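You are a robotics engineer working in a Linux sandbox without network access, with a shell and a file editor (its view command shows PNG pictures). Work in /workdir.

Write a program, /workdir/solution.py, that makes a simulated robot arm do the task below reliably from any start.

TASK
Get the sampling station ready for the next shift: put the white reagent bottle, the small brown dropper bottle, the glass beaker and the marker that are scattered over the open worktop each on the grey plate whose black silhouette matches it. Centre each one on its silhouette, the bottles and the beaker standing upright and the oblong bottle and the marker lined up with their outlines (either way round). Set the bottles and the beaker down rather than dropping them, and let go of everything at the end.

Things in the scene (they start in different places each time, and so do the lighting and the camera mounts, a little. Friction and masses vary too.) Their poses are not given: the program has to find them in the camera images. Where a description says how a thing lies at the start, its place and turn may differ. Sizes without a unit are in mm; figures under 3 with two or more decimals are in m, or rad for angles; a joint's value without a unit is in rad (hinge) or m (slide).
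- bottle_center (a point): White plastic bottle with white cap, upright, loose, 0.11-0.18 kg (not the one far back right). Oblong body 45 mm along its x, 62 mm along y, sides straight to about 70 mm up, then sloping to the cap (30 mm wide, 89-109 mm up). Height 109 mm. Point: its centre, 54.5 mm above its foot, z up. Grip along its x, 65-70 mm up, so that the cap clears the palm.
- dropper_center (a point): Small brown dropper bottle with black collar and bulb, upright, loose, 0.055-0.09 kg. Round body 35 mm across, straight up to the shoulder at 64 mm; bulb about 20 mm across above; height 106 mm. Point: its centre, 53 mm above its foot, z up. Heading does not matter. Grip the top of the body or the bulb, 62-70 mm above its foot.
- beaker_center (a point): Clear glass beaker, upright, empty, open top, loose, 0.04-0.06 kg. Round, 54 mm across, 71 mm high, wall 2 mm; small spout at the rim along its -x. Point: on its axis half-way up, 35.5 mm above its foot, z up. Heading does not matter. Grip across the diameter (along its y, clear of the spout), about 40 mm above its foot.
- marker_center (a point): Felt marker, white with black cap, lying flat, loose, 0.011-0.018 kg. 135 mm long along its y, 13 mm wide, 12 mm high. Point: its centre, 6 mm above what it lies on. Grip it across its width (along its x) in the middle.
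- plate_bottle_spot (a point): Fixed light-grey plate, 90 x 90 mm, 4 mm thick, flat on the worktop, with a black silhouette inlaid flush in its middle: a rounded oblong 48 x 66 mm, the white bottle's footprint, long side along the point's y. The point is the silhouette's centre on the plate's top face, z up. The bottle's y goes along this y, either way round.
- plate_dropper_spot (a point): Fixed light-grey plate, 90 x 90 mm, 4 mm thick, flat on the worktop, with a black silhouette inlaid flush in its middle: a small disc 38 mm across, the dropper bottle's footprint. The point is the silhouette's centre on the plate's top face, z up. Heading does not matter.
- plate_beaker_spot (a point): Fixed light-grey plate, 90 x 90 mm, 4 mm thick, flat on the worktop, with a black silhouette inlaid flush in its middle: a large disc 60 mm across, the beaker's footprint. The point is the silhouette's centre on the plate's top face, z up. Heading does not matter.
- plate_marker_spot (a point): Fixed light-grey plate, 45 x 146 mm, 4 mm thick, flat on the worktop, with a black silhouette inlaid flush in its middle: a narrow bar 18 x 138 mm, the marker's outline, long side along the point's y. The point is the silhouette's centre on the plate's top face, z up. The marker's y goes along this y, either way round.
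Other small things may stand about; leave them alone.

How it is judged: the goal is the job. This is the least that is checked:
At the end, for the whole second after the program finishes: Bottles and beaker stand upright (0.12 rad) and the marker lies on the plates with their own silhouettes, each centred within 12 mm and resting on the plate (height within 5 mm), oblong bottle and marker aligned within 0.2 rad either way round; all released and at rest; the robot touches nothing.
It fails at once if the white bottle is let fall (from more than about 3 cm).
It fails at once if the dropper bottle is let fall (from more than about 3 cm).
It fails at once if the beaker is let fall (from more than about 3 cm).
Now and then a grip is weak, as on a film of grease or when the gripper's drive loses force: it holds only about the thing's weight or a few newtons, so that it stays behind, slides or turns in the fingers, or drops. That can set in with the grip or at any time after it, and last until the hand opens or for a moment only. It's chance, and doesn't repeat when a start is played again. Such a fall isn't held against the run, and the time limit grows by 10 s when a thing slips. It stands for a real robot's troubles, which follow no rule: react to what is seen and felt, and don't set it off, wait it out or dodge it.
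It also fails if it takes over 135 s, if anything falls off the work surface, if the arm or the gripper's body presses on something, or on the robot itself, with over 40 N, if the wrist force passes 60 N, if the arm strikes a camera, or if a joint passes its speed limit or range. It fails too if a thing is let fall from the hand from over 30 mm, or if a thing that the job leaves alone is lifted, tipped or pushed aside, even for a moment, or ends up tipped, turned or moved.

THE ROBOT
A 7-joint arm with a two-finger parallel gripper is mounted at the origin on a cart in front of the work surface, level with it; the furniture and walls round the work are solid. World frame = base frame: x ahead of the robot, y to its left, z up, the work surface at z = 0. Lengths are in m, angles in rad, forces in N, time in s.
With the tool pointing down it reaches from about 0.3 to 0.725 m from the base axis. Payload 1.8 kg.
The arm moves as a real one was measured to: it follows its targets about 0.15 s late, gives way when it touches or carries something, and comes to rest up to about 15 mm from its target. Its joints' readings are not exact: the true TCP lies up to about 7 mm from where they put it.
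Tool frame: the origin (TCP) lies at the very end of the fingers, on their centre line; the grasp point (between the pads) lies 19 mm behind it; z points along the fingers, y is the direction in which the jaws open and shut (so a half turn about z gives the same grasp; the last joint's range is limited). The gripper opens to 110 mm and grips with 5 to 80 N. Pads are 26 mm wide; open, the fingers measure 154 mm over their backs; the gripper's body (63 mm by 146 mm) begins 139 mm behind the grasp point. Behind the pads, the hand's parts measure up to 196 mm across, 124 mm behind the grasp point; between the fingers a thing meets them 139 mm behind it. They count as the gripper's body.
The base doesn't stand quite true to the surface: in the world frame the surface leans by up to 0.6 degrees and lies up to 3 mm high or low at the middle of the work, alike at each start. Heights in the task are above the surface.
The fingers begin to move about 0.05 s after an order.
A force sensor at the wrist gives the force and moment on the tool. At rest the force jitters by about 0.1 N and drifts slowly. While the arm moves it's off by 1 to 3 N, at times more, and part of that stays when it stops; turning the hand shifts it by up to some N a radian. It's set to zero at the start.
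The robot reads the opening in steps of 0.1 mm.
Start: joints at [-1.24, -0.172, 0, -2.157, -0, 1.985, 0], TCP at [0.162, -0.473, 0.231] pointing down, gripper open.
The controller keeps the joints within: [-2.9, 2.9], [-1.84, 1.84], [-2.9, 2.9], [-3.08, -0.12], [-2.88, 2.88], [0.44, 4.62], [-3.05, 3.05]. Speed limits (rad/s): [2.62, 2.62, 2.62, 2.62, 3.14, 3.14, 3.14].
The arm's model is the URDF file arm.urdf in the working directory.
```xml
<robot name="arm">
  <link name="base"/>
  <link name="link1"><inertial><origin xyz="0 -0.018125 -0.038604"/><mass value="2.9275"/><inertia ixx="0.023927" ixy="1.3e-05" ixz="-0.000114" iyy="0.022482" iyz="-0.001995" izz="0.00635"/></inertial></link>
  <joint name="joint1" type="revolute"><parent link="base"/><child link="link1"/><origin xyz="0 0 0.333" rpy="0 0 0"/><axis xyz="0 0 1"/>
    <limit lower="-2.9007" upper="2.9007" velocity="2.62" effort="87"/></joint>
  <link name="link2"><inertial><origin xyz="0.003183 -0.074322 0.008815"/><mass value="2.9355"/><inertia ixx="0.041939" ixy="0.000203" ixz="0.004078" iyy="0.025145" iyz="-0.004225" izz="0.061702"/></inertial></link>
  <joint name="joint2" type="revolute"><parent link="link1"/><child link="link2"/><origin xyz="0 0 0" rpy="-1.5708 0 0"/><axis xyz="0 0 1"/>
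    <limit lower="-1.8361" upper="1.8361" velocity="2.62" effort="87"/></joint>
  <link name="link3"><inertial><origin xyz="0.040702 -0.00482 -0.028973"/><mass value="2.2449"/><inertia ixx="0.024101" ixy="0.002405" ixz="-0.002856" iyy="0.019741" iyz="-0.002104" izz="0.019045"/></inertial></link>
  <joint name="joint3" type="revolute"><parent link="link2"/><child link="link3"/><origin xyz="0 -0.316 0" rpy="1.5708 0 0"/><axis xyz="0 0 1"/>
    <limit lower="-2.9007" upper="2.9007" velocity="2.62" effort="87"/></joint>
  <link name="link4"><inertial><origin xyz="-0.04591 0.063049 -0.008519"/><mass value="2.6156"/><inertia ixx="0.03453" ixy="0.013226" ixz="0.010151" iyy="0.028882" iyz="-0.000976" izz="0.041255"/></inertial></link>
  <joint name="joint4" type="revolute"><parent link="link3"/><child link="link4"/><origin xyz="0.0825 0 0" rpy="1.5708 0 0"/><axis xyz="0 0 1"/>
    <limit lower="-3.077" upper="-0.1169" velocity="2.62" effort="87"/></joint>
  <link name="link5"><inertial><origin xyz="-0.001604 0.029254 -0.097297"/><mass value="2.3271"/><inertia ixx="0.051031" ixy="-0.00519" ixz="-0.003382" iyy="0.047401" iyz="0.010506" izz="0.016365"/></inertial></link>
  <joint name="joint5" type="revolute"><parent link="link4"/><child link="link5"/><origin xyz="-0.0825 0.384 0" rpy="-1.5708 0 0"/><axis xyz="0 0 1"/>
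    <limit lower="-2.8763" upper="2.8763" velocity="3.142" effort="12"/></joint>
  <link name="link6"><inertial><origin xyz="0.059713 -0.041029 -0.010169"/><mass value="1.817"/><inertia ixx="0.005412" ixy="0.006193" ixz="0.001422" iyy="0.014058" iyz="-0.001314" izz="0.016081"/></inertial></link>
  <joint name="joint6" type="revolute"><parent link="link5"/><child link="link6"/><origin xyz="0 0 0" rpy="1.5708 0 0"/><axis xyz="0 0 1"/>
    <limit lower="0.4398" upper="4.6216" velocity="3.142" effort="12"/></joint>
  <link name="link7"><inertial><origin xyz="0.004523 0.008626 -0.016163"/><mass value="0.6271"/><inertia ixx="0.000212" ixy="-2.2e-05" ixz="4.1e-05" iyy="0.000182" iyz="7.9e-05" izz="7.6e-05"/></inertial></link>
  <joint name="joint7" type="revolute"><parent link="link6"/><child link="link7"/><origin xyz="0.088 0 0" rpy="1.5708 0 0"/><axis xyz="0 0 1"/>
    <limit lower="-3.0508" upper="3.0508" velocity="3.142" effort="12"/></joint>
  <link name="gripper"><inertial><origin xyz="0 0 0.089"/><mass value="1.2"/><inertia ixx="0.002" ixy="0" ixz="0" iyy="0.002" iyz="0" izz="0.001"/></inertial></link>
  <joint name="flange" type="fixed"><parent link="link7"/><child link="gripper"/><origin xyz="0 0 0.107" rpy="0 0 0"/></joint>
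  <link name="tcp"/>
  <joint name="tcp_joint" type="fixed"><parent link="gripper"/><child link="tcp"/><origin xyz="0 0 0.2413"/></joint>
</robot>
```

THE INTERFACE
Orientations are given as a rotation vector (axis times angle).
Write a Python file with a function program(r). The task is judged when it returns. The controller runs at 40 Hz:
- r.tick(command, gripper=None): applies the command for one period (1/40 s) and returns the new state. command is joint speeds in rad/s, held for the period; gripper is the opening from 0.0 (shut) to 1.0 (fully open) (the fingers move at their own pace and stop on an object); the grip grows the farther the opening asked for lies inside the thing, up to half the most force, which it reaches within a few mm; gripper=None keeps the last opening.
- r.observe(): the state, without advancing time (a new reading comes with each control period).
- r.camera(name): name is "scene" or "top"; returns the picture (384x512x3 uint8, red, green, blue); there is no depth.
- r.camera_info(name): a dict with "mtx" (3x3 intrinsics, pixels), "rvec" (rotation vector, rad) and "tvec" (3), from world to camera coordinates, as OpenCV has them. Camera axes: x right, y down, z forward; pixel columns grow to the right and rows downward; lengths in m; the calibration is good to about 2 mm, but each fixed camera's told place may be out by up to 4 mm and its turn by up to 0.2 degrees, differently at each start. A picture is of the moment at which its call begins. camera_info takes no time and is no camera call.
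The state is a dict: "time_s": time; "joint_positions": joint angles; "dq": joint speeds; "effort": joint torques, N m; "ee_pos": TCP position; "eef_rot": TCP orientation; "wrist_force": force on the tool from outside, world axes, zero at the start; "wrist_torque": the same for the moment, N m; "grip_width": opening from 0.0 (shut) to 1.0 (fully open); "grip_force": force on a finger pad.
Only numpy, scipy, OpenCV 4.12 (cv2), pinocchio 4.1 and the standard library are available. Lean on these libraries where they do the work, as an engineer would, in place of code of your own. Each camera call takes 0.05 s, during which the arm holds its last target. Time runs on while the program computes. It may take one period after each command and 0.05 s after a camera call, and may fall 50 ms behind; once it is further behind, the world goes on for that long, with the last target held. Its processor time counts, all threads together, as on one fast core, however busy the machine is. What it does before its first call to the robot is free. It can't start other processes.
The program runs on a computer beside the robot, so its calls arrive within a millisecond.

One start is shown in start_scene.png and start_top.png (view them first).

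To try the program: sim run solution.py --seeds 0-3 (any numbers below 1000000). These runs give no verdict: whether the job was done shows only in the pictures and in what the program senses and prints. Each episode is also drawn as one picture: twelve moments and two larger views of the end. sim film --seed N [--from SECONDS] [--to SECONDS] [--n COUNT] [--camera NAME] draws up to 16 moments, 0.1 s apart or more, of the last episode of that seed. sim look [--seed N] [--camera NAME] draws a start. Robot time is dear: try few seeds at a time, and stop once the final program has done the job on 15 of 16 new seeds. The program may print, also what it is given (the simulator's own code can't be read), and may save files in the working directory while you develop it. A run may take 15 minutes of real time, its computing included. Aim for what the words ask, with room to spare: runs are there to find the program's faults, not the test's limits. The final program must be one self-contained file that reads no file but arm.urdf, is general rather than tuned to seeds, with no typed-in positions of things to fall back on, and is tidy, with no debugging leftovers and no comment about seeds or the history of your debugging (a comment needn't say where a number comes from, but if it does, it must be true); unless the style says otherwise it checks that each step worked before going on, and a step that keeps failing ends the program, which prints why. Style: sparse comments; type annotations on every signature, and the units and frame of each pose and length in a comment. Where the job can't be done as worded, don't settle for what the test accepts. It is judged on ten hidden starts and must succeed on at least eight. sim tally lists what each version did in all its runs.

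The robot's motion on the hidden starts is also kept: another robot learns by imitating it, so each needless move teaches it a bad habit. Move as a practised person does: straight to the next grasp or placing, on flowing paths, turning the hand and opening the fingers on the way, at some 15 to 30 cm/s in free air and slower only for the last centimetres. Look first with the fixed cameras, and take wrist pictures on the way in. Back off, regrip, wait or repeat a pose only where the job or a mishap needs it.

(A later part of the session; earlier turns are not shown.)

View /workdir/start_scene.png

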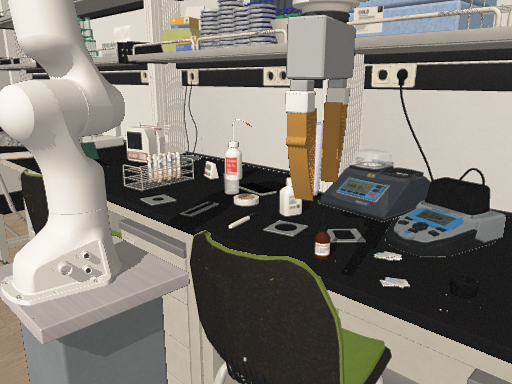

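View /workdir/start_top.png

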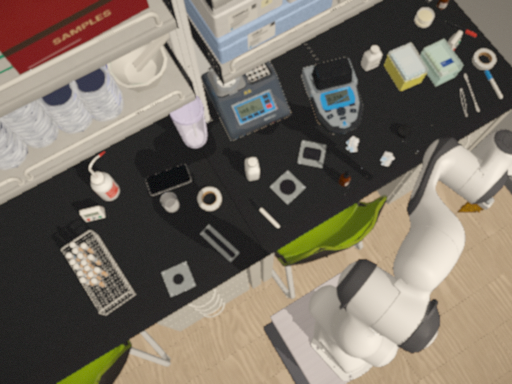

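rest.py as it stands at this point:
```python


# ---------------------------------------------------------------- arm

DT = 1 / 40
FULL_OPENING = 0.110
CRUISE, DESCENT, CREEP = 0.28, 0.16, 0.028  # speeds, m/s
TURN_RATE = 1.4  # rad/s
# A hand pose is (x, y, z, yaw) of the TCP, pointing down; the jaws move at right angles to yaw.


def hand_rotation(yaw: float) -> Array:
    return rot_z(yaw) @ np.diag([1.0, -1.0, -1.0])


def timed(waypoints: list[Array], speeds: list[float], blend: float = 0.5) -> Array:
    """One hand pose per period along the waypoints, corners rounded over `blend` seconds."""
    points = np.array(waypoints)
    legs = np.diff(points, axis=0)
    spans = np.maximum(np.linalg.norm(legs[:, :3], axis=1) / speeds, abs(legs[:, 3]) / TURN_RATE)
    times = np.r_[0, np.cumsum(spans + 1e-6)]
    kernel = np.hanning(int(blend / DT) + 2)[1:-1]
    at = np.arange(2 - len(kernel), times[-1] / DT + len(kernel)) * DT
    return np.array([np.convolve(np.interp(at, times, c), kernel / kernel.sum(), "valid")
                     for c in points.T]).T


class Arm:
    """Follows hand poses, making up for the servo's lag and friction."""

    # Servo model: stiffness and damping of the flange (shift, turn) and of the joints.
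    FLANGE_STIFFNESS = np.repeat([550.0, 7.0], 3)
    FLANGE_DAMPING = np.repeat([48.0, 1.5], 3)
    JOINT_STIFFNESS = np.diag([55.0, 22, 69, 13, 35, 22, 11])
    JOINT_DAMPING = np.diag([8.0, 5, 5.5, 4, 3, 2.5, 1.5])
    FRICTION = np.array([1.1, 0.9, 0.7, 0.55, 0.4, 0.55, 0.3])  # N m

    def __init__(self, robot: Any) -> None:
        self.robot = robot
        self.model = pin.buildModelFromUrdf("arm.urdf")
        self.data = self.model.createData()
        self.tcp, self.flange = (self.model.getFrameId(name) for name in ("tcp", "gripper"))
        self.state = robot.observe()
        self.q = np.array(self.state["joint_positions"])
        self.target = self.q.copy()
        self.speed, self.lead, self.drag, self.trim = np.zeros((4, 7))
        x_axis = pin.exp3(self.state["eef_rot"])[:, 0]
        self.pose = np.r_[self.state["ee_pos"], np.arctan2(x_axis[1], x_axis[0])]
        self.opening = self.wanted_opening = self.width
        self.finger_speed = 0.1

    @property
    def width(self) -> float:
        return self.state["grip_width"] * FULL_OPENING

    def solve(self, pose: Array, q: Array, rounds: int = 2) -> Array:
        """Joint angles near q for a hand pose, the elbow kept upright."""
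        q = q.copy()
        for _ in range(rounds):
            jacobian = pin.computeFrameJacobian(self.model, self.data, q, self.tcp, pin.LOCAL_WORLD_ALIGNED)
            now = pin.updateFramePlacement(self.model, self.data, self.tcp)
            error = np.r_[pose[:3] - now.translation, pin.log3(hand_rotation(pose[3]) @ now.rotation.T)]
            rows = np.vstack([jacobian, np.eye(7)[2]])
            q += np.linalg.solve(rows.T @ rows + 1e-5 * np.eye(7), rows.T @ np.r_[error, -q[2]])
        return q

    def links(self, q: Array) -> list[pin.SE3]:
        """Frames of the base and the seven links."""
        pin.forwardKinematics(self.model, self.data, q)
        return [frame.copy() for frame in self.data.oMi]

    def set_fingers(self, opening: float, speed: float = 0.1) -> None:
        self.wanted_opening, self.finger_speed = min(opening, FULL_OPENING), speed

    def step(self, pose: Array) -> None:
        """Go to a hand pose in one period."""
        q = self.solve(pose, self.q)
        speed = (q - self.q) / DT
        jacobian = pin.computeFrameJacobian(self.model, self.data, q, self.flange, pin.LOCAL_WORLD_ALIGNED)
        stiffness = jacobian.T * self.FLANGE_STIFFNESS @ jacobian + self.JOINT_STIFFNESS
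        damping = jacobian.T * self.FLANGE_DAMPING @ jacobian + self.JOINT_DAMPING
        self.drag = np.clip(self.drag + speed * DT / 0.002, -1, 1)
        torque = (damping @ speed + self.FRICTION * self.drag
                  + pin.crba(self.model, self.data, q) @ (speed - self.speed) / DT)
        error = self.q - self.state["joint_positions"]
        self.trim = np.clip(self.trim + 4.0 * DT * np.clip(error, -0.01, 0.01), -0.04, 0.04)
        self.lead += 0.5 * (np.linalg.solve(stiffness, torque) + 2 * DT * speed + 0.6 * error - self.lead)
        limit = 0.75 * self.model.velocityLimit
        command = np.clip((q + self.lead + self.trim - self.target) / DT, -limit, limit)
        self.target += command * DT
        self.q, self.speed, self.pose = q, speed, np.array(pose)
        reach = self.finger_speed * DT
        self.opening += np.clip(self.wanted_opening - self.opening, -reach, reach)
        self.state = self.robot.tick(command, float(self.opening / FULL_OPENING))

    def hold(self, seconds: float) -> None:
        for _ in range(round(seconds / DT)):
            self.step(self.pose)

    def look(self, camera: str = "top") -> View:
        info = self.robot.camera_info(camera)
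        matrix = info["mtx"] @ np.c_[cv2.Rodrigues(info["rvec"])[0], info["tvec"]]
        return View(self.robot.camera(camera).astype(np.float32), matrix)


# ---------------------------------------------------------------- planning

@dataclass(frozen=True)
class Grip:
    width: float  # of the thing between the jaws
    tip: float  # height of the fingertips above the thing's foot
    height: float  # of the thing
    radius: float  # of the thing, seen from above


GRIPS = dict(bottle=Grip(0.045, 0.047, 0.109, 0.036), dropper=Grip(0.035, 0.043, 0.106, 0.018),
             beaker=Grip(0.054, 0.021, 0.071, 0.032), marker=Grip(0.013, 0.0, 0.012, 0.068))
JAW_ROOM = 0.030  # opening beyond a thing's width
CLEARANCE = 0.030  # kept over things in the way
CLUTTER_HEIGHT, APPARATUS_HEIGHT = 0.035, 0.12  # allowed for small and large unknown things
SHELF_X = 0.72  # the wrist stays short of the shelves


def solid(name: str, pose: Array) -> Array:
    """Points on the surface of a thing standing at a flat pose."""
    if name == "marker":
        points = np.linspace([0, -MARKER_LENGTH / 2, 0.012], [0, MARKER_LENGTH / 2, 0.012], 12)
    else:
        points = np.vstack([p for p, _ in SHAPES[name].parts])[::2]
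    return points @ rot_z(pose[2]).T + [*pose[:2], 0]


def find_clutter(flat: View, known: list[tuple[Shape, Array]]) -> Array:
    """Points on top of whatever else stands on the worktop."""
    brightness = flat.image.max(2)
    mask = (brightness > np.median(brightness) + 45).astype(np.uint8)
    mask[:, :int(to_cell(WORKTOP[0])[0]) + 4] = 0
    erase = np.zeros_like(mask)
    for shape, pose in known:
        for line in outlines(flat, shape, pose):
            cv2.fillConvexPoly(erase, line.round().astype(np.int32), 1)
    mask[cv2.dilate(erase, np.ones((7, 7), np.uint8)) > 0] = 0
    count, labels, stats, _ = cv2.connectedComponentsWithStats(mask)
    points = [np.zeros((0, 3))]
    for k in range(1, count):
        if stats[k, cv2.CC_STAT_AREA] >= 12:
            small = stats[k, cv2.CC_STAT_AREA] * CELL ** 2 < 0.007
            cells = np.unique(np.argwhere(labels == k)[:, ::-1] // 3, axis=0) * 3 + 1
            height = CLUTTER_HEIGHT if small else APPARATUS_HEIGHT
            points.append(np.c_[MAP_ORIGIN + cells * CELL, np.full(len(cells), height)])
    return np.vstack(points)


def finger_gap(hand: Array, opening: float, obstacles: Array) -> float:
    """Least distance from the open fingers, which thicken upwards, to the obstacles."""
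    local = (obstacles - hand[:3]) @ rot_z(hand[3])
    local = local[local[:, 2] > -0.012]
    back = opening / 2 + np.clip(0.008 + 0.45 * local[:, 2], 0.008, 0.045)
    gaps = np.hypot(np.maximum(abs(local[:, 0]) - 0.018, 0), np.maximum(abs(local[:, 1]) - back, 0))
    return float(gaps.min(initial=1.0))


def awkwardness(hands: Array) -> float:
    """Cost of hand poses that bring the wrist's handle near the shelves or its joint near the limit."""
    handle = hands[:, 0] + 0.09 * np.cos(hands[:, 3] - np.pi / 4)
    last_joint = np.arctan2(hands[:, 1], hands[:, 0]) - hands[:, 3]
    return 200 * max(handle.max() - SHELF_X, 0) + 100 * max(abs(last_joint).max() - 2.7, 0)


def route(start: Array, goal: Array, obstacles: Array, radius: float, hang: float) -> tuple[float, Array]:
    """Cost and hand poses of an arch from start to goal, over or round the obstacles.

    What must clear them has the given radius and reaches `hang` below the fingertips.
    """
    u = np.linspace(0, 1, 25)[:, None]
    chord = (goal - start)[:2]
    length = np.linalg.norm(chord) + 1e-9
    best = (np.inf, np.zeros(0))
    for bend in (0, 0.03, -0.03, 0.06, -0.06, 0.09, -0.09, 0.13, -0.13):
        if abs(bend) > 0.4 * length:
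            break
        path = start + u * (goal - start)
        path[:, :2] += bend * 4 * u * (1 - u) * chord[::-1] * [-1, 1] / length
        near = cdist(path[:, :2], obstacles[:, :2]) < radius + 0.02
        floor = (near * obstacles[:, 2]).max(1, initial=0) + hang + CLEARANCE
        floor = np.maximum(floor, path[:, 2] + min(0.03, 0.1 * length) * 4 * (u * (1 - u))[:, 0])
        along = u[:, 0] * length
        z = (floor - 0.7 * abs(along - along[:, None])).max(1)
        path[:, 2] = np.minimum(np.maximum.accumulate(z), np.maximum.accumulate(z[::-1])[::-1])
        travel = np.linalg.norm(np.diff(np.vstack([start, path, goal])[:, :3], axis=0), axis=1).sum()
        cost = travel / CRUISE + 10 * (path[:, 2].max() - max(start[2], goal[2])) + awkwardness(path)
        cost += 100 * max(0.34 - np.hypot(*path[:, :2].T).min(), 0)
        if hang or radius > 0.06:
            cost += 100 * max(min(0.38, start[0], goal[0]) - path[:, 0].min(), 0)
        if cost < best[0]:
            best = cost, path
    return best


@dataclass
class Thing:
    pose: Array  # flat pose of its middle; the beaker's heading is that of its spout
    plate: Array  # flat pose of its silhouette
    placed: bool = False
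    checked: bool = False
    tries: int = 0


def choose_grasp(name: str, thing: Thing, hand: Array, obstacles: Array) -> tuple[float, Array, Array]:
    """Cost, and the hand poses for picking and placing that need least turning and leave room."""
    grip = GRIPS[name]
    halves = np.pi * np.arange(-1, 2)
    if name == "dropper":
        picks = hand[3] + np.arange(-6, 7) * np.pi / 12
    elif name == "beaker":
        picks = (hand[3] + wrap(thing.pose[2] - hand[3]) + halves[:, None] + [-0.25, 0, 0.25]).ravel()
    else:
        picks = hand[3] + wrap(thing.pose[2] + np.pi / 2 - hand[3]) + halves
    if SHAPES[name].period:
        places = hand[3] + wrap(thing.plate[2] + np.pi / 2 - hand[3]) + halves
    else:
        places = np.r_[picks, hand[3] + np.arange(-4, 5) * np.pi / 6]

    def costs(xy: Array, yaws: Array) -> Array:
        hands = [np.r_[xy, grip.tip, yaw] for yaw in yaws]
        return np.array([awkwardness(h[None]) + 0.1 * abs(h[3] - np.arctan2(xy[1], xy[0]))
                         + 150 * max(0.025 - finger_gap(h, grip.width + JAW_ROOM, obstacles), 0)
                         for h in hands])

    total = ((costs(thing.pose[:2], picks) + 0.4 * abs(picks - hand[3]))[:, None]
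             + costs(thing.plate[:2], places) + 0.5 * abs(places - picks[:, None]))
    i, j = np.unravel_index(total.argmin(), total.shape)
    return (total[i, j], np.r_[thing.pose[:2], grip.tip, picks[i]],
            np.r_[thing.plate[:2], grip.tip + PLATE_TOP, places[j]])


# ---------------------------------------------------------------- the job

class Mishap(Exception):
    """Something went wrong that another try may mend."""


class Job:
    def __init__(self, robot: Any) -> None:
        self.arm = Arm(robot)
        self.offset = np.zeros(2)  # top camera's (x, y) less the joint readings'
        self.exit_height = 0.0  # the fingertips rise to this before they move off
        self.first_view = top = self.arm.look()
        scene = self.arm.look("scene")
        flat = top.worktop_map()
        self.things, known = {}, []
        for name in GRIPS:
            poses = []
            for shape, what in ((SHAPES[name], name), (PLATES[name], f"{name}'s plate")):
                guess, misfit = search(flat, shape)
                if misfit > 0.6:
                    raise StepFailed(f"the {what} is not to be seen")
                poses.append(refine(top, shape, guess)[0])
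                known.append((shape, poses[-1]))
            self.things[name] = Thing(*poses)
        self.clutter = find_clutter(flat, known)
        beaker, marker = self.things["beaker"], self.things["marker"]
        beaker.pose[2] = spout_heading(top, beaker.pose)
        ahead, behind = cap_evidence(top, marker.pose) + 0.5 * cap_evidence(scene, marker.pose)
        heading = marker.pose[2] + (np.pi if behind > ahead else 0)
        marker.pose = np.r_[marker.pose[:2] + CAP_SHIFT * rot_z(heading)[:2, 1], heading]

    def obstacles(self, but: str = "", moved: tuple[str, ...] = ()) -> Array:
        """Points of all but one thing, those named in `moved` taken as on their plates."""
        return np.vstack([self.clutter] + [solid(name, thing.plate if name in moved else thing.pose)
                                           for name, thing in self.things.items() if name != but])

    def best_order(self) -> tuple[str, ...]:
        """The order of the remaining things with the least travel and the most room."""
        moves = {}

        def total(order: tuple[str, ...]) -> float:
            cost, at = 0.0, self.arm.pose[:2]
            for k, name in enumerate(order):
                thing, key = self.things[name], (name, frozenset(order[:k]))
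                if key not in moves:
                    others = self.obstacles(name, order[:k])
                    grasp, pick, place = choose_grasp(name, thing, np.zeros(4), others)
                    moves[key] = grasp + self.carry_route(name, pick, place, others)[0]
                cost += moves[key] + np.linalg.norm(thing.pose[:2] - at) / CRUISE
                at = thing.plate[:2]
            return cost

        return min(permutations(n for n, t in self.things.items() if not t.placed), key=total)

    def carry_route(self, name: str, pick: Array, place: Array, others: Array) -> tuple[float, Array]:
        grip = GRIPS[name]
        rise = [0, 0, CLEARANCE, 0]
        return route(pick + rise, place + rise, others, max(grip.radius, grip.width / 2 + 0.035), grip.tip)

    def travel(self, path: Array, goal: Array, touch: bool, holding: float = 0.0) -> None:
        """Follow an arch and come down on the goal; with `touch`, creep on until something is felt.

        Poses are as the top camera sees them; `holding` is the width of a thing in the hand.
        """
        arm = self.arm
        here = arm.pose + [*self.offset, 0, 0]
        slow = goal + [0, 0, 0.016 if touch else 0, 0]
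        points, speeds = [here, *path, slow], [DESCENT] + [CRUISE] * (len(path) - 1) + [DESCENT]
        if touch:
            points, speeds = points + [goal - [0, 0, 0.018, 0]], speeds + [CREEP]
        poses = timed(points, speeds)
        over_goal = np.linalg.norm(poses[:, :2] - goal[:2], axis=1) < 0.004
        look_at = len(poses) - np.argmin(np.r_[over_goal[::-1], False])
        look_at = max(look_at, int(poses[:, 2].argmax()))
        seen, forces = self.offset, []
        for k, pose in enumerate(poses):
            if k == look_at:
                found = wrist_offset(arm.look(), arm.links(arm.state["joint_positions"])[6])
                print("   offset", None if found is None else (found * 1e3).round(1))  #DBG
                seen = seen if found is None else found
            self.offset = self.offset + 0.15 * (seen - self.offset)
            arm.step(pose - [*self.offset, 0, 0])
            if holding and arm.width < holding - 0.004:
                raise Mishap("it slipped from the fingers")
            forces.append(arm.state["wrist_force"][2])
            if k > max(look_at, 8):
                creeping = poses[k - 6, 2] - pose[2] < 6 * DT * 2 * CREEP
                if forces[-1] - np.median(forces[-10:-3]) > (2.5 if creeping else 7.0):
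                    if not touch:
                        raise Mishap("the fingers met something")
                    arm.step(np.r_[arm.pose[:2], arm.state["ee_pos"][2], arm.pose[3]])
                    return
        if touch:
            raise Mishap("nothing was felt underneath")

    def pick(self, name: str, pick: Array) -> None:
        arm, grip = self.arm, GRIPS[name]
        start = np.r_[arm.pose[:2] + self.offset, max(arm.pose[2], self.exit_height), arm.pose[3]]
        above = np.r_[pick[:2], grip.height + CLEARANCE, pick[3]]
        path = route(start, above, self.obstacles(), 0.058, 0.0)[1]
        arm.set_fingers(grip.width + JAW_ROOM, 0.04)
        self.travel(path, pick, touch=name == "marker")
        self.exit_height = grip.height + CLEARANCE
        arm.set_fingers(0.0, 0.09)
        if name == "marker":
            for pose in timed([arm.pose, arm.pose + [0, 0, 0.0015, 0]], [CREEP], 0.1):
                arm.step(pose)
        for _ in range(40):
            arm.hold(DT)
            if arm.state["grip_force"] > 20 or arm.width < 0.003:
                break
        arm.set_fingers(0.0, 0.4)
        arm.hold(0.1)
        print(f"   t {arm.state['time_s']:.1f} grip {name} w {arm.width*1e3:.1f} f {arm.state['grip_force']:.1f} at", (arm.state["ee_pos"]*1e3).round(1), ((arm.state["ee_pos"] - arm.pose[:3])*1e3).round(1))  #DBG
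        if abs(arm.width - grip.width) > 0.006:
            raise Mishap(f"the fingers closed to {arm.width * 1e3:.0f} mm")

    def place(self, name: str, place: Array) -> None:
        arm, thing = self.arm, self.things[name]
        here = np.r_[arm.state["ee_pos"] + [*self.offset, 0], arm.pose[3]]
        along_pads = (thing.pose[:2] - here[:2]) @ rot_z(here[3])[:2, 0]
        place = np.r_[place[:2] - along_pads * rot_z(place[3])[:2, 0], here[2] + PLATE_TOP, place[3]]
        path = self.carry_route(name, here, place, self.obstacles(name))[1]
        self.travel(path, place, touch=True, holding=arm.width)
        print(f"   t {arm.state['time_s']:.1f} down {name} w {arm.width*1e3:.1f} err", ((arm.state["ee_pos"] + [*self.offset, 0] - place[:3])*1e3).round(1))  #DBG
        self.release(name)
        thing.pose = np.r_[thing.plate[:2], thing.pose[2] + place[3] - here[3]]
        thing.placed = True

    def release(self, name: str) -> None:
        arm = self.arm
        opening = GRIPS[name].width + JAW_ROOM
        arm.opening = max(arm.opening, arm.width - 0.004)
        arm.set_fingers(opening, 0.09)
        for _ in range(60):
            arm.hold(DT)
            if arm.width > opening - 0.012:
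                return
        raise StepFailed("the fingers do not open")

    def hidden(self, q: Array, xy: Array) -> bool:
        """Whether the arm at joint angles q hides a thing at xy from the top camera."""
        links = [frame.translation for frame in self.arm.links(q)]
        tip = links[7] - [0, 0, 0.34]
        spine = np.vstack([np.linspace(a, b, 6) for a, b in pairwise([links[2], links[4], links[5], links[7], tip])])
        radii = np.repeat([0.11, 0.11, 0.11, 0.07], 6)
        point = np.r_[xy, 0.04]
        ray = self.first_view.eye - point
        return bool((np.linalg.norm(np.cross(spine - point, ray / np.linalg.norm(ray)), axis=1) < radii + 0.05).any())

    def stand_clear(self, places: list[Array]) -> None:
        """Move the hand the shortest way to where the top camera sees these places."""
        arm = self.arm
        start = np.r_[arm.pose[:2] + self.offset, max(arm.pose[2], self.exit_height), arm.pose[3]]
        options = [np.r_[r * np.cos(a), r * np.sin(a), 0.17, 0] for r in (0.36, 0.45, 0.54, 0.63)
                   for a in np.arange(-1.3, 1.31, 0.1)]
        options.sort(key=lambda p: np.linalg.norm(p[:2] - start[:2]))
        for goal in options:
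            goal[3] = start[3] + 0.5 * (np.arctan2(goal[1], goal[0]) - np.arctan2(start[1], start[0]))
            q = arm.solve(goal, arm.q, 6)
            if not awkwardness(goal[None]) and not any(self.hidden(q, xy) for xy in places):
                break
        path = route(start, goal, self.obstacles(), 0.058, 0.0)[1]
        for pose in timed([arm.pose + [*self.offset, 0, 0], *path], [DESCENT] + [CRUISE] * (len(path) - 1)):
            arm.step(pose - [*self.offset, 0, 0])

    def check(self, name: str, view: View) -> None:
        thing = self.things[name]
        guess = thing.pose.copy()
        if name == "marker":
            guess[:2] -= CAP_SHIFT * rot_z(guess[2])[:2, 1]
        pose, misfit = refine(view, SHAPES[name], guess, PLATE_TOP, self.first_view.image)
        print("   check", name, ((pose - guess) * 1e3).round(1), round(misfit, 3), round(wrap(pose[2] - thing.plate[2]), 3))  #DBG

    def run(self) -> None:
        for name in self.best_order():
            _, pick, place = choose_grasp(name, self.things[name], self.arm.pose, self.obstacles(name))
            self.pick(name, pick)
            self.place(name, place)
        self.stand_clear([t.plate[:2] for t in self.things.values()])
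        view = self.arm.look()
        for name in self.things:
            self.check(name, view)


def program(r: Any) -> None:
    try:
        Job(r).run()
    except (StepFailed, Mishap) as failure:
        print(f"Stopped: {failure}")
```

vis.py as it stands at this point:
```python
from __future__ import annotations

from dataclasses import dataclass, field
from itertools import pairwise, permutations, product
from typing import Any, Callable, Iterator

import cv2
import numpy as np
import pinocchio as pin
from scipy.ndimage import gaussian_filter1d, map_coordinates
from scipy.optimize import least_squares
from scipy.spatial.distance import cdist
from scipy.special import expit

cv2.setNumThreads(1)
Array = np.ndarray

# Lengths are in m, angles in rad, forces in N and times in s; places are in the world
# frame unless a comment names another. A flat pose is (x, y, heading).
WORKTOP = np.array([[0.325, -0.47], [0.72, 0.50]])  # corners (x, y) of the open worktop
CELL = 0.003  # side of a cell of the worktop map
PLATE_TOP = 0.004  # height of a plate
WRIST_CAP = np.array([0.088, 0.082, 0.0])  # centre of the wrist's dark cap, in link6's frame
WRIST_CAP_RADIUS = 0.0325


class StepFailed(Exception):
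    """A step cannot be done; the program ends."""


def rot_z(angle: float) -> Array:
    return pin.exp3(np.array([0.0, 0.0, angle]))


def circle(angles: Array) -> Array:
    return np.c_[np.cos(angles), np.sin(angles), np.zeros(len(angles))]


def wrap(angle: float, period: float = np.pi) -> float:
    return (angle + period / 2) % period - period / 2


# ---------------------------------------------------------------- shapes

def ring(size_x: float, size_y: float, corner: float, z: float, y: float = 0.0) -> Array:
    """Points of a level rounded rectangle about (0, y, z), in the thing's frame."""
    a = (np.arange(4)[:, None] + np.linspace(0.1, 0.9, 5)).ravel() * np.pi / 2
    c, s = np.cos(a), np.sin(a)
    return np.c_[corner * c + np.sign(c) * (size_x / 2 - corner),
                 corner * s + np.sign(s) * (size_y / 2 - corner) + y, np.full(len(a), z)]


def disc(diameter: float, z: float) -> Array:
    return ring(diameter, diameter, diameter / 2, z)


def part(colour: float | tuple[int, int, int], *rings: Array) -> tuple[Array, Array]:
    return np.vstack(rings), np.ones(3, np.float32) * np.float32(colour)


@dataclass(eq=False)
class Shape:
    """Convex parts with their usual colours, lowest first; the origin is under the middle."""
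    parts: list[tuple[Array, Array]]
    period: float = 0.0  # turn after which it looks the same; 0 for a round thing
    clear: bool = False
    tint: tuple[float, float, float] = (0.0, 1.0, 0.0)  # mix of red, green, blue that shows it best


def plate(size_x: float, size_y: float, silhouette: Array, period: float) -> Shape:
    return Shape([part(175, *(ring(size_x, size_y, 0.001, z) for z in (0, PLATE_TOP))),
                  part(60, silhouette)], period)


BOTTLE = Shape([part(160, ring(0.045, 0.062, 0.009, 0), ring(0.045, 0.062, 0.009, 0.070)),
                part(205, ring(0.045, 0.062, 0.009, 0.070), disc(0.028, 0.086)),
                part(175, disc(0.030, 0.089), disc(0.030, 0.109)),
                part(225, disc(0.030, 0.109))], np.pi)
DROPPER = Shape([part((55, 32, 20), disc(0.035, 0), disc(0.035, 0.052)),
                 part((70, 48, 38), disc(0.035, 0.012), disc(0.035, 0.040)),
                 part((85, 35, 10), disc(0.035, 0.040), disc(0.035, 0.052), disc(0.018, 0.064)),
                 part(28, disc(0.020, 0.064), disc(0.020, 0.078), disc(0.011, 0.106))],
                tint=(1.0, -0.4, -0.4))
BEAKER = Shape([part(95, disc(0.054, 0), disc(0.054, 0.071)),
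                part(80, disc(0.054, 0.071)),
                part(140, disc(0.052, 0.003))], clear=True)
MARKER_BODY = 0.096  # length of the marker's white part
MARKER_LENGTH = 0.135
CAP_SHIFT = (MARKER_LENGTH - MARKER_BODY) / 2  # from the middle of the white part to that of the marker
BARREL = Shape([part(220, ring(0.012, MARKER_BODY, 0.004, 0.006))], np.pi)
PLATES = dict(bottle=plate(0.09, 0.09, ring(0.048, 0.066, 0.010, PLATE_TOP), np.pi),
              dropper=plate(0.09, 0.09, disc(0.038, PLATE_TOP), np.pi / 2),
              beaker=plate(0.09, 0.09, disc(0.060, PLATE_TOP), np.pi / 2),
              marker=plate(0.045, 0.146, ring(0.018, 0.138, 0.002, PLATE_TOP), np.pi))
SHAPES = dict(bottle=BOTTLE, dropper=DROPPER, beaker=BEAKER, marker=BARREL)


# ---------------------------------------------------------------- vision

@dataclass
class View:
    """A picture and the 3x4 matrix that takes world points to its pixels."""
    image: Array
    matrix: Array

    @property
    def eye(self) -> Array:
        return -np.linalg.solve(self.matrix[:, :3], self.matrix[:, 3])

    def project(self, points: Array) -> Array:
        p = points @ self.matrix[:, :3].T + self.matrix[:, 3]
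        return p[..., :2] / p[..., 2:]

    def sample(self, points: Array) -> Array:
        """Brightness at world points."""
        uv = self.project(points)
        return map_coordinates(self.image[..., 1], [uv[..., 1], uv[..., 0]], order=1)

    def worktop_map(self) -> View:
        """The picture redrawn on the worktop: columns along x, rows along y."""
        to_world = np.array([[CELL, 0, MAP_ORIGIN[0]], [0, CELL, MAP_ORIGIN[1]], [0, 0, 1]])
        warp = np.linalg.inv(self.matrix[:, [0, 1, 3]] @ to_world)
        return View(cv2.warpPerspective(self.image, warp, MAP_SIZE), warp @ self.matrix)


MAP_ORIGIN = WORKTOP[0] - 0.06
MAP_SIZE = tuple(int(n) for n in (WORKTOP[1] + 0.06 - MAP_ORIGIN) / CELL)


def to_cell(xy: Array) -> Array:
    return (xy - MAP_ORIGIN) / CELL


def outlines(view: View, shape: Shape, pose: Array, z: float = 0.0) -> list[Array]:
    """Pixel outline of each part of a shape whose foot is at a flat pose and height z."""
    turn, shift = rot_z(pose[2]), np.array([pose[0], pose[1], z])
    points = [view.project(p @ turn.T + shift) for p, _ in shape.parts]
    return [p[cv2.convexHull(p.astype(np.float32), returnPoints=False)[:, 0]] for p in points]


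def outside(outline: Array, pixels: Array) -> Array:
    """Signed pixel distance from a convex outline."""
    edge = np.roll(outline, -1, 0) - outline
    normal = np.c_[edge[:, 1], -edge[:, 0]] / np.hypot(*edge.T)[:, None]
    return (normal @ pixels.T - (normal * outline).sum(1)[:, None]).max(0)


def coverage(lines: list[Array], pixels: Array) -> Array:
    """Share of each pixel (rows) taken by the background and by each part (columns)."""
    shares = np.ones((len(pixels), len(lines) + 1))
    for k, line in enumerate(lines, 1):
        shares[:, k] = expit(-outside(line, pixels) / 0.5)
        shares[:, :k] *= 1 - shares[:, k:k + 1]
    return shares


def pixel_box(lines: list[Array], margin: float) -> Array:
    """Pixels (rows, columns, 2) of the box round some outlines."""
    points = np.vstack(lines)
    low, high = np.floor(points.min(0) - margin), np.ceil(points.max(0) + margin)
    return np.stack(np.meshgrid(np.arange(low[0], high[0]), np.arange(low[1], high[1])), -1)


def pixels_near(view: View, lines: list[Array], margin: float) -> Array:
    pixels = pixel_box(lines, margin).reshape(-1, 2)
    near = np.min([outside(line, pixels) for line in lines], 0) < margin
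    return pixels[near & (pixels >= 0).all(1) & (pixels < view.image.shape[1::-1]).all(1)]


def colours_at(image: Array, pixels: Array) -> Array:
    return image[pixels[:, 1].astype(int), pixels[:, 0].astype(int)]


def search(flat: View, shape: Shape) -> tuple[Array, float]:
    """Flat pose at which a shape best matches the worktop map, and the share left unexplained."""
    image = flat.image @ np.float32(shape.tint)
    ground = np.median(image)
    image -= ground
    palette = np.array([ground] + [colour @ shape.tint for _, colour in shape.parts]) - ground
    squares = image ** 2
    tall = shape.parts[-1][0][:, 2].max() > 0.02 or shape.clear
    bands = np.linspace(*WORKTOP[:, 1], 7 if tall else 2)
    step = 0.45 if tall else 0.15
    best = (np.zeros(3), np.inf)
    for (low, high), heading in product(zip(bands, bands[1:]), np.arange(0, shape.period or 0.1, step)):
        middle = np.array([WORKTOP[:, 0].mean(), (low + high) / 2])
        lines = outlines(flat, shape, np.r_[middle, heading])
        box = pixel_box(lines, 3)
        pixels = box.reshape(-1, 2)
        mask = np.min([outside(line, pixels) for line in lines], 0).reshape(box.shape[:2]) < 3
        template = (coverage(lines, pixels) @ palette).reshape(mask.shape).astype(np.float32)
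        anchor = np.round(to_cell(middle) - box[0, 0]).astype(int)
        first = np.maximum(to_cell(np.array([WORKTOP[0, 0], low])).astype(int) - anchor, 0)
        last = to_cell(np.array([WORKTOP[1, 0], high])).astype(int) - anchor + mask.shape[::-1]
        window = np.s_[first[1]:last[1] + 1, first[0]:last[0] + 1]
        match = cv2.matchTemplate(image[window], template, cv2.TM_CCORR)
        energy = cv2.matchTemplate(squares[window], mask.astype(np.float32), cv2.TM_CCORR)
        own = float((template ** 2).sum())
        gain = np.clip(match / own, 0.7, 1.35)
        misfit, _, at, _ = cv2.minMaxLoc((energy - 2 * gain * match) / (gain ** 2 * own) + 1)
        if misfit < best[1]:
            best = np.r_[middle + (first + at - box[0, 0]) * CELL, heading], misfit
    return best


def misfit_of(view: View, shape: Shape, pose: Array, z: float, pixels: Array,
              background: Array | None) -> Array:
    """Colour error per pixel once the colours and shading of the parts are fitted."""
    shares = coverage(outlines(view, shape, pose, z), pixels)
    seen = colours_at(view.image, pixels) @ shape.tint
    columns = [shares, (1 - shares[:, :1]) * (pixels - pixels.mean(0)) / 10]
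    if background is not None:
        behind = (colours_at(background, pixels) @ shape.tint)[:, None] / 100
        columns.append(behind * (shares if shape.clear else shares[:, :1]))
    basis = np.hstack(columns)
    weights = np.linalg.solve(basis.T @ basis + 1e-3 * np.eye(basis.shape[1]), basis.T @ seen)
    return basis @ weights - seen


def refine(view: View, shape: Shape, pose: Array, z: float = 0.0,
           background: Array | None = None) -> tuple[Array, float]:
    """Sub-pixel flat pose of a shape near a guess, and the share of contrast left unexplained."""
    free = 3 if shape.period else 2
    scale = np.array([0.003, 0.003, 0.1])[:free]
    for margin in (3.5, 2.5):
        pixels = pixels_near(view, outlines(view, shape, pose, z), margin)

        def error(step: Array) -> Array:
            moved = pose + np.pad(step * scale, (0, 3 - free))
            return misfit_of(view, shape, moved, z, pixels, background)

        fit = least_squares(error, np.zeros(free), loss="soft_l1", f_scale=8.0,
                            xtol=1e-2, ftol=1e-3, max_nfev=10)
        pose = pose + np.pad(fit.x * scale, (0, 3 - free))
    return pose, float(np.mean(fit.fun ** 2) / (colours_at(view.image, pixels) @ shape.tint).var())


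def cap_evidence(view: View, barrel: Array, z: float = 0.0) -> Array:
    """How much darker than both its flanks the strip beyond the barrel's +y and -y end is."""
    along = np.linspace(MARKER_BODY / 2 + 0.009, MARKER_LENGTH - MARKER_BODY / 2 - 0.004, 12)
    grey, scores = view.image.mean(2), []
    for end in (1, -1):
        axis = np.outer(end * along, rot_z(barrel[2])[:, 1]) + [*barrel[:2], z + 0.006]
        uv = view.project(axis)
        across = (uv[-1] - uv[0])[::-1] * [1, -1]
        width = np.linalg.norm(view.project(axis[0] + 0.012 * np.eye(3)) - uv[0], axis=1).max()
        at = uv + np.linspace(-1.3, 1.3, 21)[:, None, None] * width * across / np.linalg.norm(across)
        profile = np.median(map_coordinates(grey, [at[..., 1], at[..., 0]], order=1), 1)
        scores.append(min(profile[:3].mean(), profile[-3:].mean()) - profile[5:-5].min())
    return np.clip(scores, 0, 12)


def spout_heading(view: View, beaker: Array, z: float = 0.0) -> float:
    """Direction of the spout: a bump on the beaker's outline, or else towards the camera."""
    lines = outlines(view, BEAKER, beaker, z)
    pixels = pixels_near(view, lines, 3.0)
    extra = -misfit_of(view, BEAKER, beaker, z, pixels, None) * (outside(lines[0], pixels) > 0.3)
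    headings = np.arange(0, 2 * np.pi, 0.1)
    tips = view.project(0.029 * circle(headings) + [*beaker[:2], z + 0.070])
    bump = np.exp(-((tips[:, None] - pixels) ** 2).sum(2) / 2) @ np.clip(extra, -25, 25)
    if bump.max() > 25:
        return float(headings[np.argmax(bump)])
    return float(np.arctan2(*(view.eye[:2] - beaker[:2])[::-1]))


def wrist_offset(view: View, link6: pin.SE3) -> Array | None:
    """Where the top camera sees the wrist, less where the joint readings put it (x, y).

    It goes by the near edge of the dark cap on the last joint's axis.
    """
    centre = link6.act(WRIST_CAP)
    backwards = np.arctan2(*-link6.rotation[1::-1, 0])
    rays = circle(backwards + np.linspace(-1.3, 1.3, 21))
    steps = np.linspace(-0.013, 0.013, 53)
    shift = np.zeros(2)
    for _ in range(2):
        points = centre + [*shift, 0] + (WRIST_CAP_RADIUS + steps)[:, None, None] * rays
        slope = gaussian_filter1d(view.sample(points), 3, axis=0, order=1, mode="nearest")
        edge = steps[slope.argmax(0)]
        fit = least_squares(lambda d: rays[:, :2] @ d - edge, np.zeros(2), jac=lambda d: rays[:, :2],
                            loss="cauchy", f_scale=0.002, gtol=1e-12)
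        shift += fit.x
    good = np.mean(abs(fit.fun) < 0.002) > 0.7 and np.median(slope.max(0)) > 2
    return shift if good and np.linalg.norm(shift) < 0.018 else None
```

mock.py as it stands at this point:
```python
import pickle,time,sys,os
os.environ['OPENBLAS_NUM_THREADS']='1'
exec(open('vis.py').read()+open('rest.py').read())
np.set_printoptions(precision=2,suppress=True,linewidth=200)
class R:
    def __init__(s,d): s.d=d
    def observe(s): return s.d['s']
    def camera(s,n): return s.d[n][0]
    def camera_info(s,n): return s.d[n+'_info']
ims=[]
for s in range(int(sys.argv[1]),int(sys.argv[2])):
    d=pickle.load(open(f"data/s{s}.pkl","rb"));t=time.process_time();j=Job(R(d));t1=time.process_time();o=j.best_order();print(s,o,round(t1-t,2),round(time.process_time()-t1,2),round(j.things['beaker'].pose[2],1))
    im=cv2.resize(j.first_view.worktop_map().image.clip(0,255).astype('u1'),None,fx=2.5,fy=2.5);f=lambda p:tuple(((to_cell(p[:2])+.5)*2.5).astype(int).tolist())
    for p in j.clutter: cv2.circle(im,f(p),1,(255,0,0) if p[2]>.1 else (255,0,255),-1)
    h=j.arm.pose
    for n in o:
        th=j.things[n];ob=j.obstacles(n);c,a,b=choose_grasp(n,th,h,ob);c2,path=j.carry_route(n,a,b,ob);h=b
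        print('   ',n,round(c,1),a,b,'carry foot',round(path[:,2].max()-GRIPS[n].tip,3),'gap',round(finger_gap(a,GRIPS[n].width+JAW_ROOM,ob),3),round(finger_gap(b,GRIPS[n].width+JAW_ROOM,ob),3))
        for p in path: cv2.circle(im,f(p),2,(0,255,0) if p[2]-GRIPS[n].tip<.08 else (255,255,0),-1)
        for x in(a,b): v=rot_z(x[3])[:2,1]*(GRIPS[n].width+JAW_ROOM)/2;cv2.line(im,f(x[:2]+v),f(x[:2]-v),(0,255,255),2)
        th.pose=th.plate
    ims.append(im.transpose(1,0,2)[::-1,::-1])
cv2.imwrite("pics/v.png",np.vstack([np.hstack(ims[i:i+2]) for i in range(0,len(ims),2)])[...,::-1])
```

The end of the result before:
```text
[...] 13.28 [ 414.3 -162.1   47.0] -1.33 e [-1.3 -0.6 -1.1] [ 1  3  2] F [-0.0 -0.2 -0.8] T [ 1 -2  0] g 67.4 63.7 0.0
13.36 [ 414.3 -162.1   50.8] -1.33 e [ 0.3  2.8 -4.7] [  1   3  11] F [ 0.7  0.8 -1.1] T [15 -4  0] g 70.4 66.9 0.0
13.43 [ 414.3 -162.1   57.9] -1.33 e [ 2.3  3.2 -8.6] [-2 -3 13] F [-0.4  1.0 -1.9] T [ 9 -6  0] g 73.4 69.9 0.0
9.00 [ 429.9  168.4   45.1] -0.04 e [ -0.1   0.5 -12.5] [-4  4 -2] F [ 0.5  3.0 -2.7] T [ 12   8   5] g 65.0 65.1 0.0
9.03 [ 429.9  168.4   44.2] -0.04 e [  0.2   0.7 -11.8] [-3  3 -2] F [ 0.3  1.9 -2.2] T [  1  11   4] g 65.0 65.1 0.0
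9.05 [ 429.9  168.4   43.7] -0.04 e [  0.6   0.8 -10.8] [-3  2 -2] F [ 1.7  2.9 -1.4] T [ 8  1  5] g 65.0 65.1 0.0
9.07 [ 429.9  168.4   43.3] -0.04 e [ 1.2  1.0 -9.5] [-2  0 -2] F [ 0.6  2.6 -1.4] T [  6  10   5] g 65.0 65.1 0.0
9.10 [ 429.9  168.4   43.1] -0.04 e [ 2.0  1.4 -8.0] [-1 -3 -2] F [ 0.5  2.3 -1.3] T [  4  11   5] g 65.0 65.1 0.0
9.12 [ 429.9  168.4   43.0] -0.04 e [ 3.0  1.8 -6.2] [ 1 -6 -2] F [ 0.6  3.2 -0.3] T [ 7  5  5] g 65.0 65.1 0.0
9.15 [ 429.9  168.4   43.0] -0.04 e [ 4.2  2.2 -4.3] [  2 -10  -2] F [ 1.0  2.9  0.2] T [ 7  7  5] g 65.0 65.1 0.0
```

```bash
cd /workdir; cat > idn2.py <<'E'
import numpy as np,pickle,pinocchio as pin
from scipy.optimize import least_squares
from scipy.signal import lfilter
np.set_printoptions(precision=3,suppress=True,linewidth=200)
M=pin.buildModelFromUrdf("arm.urdf");D=M.createData();F=M.getFrameId("gripper")
def load(f):
    L=pickle.load(open(f,"rb"))['log'];g=lambda k:np.array([l[k] for l in L])
    t,q,dq,eff=g('time_s'),g('joint_positions'),g('dq'),g('effort')
    qt=g('qt') if 'qt' in L[0] else q[0]+np.cumsum(g('cmd'),0)/40
    G=np.array([pin.computeGeneralizedGravity(M,D,x).copy() for x in q])
    Js=np.array([pin.computeFrameJacobian(M,D,x,F,pin.LOCAL_WORLD_ALIGNED).copy() for x in q])
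    A=np.einsum('nki,nkj->nij',Js[:,:3],Js[:,:3]);B=np.einsum('nki,nkj->nij',Js[:,3:],Js[:,3:])
    tt=np.c_[t-.025,t].ravel();qq=np.stack([np.vstack([qt[:1],qt[:-1]]),qt],1).reshape(-1,7)
    tf=np.arange(0,t[-1]+.01,.005);qf=np.array([np.interp(tf,tt+np.arange(len(tt))*1e-9,c) for c in qq.T]).T
    a=np.gradient(dq,t,axis=0);Ma=np.array([pin.rnea(M,D,x,y,z).copy() for x,y,z in zip(q,dq,a)])-G
    return dict(t=t,q=q,dq=dq,tau=eff-G,A=A,B=B,tf=tf,qf=qf,a=a,Ma=Ma,free=(g('ee_pos')[:,2]>.012))
if __name__=="__main__":
  for f in ("exp1.pkl","logs/s0.pkl","logs/s1.pkl"):
    d=load(f);mv=lambda K,x:np.einsum('nij,nj->ni',K,x)
    def ctl(p):
        al=np.exp(-.005/abs(p[19]));qf=lfilter([1-al],[1,-al],d['qf']-d['qf'][0],axis=0)+d['qf'][0]
        e=np.array([np.interp(d['t']-p[18],d['tf'],c) for c in qf.T]).T-d['q']
        return mv(d['A']*p[0]+d['B']*p[1]+np.diag(p[2:9]),e)-mv(d['A']*p[9]+d['B']*p[10]+np.diag(p[11:18]),d['dq'])
    p0=np.r_[400,15,40,30,50,25,35,25,10,37,2,4,6,5,5,3,2,1,.02,.02,np.zeros(7)]
    s=least_squares(lambda p:np.r_[(ctl(p)+p[20:]-d['tau']).ravel(),(p-p0)/(abs(p0)+1)],p0)
    print(f,s.x[:9],s.x[9:18],s.x[18:20],s.x[20:],s.fun[:-27].reshape(-1,7).std(0),d['tau'].std(0),sep='\n')
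    for j in (0,1,3,5,6):
        m=d['free']&(abs(d['dq'][:,j])>.02);X=np.c_[np.sign(d['dq'][:,j]),d['dq'][:,j],d['a'][:,j],np.ones(len(m))][m];y=(ctl(s.x)-d['Ma'])[m,j];c=np.linalg.lstsq(X,y,rcond=None)[0];print(j+1,c,(X@c-y).std().round(2))
E
python idn2.py
```

```text
exp1.pkl
[728.565  12.66   33.235  33.456  54.494  25.102  34.885  25.837  11.347]
[34.537  1.712  4.343  6.73   7.351  5.275  2.936  1.771  1.028]
[0.074 0.001]
[ 0.15  -1.158  0.106  0.571  0.01   0.111 -0.066]
[0.086 0.198 0.077 0.114 0.035 0.043 0.034]
[1.025 2.471 0.887 1.45  0.179 0.695 0.472]
1 [ 0.784 -0.776  0.058 -0.082] 0.11
2 [ 1.286 -0.116  0.23  -0.645] 0.16
4 [ 0.92  -0.107  0.108  0.241] 0.17
6 [ 0.888  0.183  0.067 -0.12 ] 0.05
7 [ 0.486 -0.022  0.031  0.067] 0.02
logs/s0.pkl
[570.203  19.537  62.682  46.507  77.273  31.778  35.465  18.543   7.195]
[21.496  2.383  8.22   8.998  6.059  5.819  2.234  0.996  0.881]
[ 0.068 -0.   ]
[ 0.147 -0.947 -0.064  0.505 -0.015  0.08  -0.067]
[0.465 0.501 0.504 0.393 0.113 0.127 0.058]
[3.232 3.07  2.955 2.249 0.309 0.941 0.443]
1 [ 1.048 -0.775  0.035 -0.177] 0.34
2 [ 1.283 -0.331  0.234 -0.837] 0.54
4 [0.824 0.146 0.012 0.402] 0.4
6 [0.862 0.148 0.057 0.001] 0.15
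7 [ 0.528 -0.051  0.032  0.069] 0.04
logs/s1.pkl
[526.138  18.138  58.671  47.18   89.643  31.869  33.764  17.248   8.91 ]
[18.465  2.422  8.654  8.996  5.729  5.969  2.547  0.723  1.102]
[0.064 0.001]
[-0.002 -0.966 -0.166  0.536 -0.016  0.057 -0.053]
[0.5   0.74  0.483 0.464 0.065 0.171 0.06 ]
[2.931 3.544 2.748 2.359 0.506 0.933 0.379]
1 [ 0.981 -0.789 -0.042  0.048] 0.36
2 [ 1.432 -0.389  0.164 -0.668] 0.5
4 [ 0.729  0.246 -0.024  0.186] 0.51
6 [ 0.73   0.526  0.064 -0.093] 0.14
7 [ 0.535 -0.153  0.032  0.069] 0.04
```

```bash
cd /workdir; python - <<'E'
s=open('rest.py').read()
a=s.index("    # Servo model");b=s.index("    def __init__(self, robot")
s=s[:a]+'''    # Servo model: stiffness and damping of the flange (shift, turn) and of the joints.
    FLANGE_STIFFNESS = np.repeat([750.0, 15.0], 3)
    FLANGE_DAMPING = np.repeat([37.0, 2.0], 3)
    JOINT_STIFFNESS = np.diag([40.0, 30, 50, 25, 35, 25, 10])
    JOINT_DAMPING = np.diag([4.0, 6, 5, 5, 3, 2, 1])
    FRICTION = np.array([0.7, 1.2, 0.7, 0.85, 0.6, 0.8, 0.45])  # N m
    DELAY = 3  # periods before an order shows in the readings
    KI = 2.5

'''+s[b:]
s=s.replace('''        self.speed, self.lead,''','''        self.recent = deque([self.q] * (self.DELAY + 1), self.DELAY + 1)
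        self.speed, self.lead,''')
s=s.replace('''error = self.q - self.state["joint_positions"]''','''error = self.recent[0] - self.state["joint_positions"]
        self.recent.append(q)''')
s=s.replace("4.0 * DT * np.clip","self.KI * DT * np.clip").replace("0.5 * (np.linalg.solve(stiffness, torque) + 2 * DT * speed + 0.6 * error - self.lead)","0.7 * (np.linalg.solve(stiffness, torque) - self.lead)")
open('rest.py','w').write(s)
s=open('vis.py').read().replace("from dataclasses import dataclass, field","from collections import deque\nfrom dataclasses import dataclass");open('vis.py','w').write(s)
E
cat > lsim.py <<'E'
import os;os.environ['OPENBLAS_NUM_THREADS']='1'
import pickle,sys
exec(open('vis.py').read()+open('rest.py').read())
np.set_printoptions(precision=1,suppress=True,linewidth=200)
M=pin.buildModelFromUrdf("arm.urdf");D=M.createData();F=M.getFrameId("gripper");T=M.getFrameId("tcp")
class Sim:
    def __init__(s,q,fs=1,delay=.074):
        s.q=q.copy();s.v=np.zeros(7);s.qt=q.copy();s.buf=deque([q.copy()]*int(delay/.0025));s.z=np.zeros(7);s.t=0
        s.f=np.array([.75,1.28,.9,.92,.8,.88,.49])*fs;s.b=np.array([-.08,-.65,0,.24,0,-.12,.07]);s.cmd=[]
    def observe(s):
        pin.framesForwardKinematics(M,D,s.q);return dict(joint_positions=s.q.copy(),ee_pos=D.oMf[T].translation.copy(),eef_rot=pin.log3(D.oMf[T].rotation),grip_width=1.)
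    def tick(s,c,g=None):
        s.cmd.append(c);h=.0025
        J=pin.computeFrameJacobian(M,D,s.q,F,pin.LOCAL_WORLD_ALIGNED);K=J.T*Arm.FLANGE_STIFFNESS@J+Arm.JOINT_STIFFNESS;Dm=J.T*Arm.FLANGE_DAMPING@J+Arm.JOINT_DAMPING
        Mi=np.linalg.inv(pin.crba(M,D,s.q)+np.diag([.06,.2,.1,.1,.07,.07,.031]))
        for _ in range(10):
            s.qt=s.qt+c*h;s.buf.append(s.qt);e=s.buf.popleft()-s.q
            v=s.v+h*Mi@(K@e-Dm@s.v-s.b-s.z)
            for _ in range(2):
              for j in range(7):
                z=np.clip(s.z[j]+v[j]/(h*Mi[j,j]),-s.f[j],s.f[j]);v-=h*Mi[:,j]*(z-s.z[j]);s.z[j]=z
            s.v=v;s.q=s.q+h*v
        return s.observe()
if __name__=="__main__":
  L=pickle.load(open("logs/s0.pkl","rb"))['log'];q0=L[0]['joint_positions']
  s=Sim(q0);e=[]
  for a,b in zip(L[:1]+L,L[:230]):
    for _ in range(max(0,round((b['time_s']-a['time_s'])*40)-1)): s.tick(np.zeros(7))
    e.append(s.tick(b['cmd'])['ee_pos']-b['ee_pos'])
  print("replay",np.std(e,0)*1e3)
  W=[np.array(x) for x in [(.39,-.33,.02,-1.3),(.45,.32,.03,-1.3),(.57,0,.04,-1),(.42,-.17,.05,0),(.57,-.25,.05,-1),(.6,.18,.05,.5)]]
  for ki,dl in product((1.5,2.5,4),(3,)):
   for fs in(.75,1,1.25):
    Arm.KI=ki;Arm.DELAY=dl;s=Sim(q0,fs);arm=Arm(s);fin=[];mx=0;pre=[]
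    for k,w in enumerate(W):
        up=[0,0,.03 if k%2 else .1,0];path=route(arm.pose+(up if k else 0),w+up,np.array([[9,9,0.]]),.05,0)[1]
        P=timed([arm.pose,*path,w+[0,0,.016,0],w-[0,0,.018,0]],[DESCENT]+[CRUISE]*24+[DESCENT,CREEP]) if k%2 else timed([arm.pose,*path,w],[DESCENT]+[CRUISE]*24+[DESCENT])
        for i,p in enumerate(P):
            arm.step(p);mx=max(mx,np.linalg.norm(arm.state['ee_pos']-P[max(i-3,0),:3]))
            if k%2 and i>len(P)/2 and arm.state['ee_pos'][2]<w[2] and np.linalg.norm(p[:2]-w[:2])<.001: break
        pre.append(np.linalg.norm(arm.state['ee_pos'][:2]-w[:2]));arm.hold(.4);fin.append(np.linalg.norm(arm.state['ee_pos'][:2]-w[:2]))
    print(ki,dl,fs,"max %.1f"%(mx*1e3),np.array(pre)*1e3,np.array(fin)*1e3,np.abs(np.diff(s.cmd,axis=0)).max())
E
python lsim.py
```

```text
replay [0.9 0.9 0.5]
1.5 3 0.75 max 9.1 [1.5 1.8 1.6 0.9 1.4 1.9] [1.4 1.4 1.3 1.3 1.3 1.4] 3.8558648870805867
1.5 3 1 max 6.2 [1.4 2.  1.2 0.7 0.7 1.7] [1.2 1.3 1.1 1.  0.6 1.3] 3.8558648870805867
1.5 3 1.25 max 6.1 [1.1 3.5 0.9 0.3 1.2 1.6] [1.1 2.2 0.7 0.5 0.9 0.7] 3.8558648870805867
2.5 3 0.75 max 10.4 [1.1 2.8 0.7 1.3 0.3 2.2] [1.  3.1 0.7 0.5 0.1 1.6] 3.855864897130419
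2.5 3 1 max 7.6 [1.  2.6 0.9 0.9 0.1 1.7] [0.9 1.7 0.9 0.6 0.1 0.8] 3.855864897130419
2.5 3 1.25 max 7.4 [1.1 4.4 1.  0.6 1.1 0.8] [0.8 1.7 0.9 0.8 0.9 0.6] 3.855864897130419
4 3 0.75 max 14.9 [0.8 3.4 2.  0.3 2.2 2.9] [1.5 4.4 1.7 0.3 1.2 1.7] 3.855864912205167
4 3 1 max 12.9 [0.5 2.7 0.7 0.7 1.7 3. ] [0.7 3.2 0.6 0.3 0.4 1.1] 3.855864912205167
4 3 1.25 max 8.3 [0.7 3.9 0.4 0.5 0.7 2.3] [0.2 1.  0.3 0.7 0.6 0.8] 3.855864912205167
```

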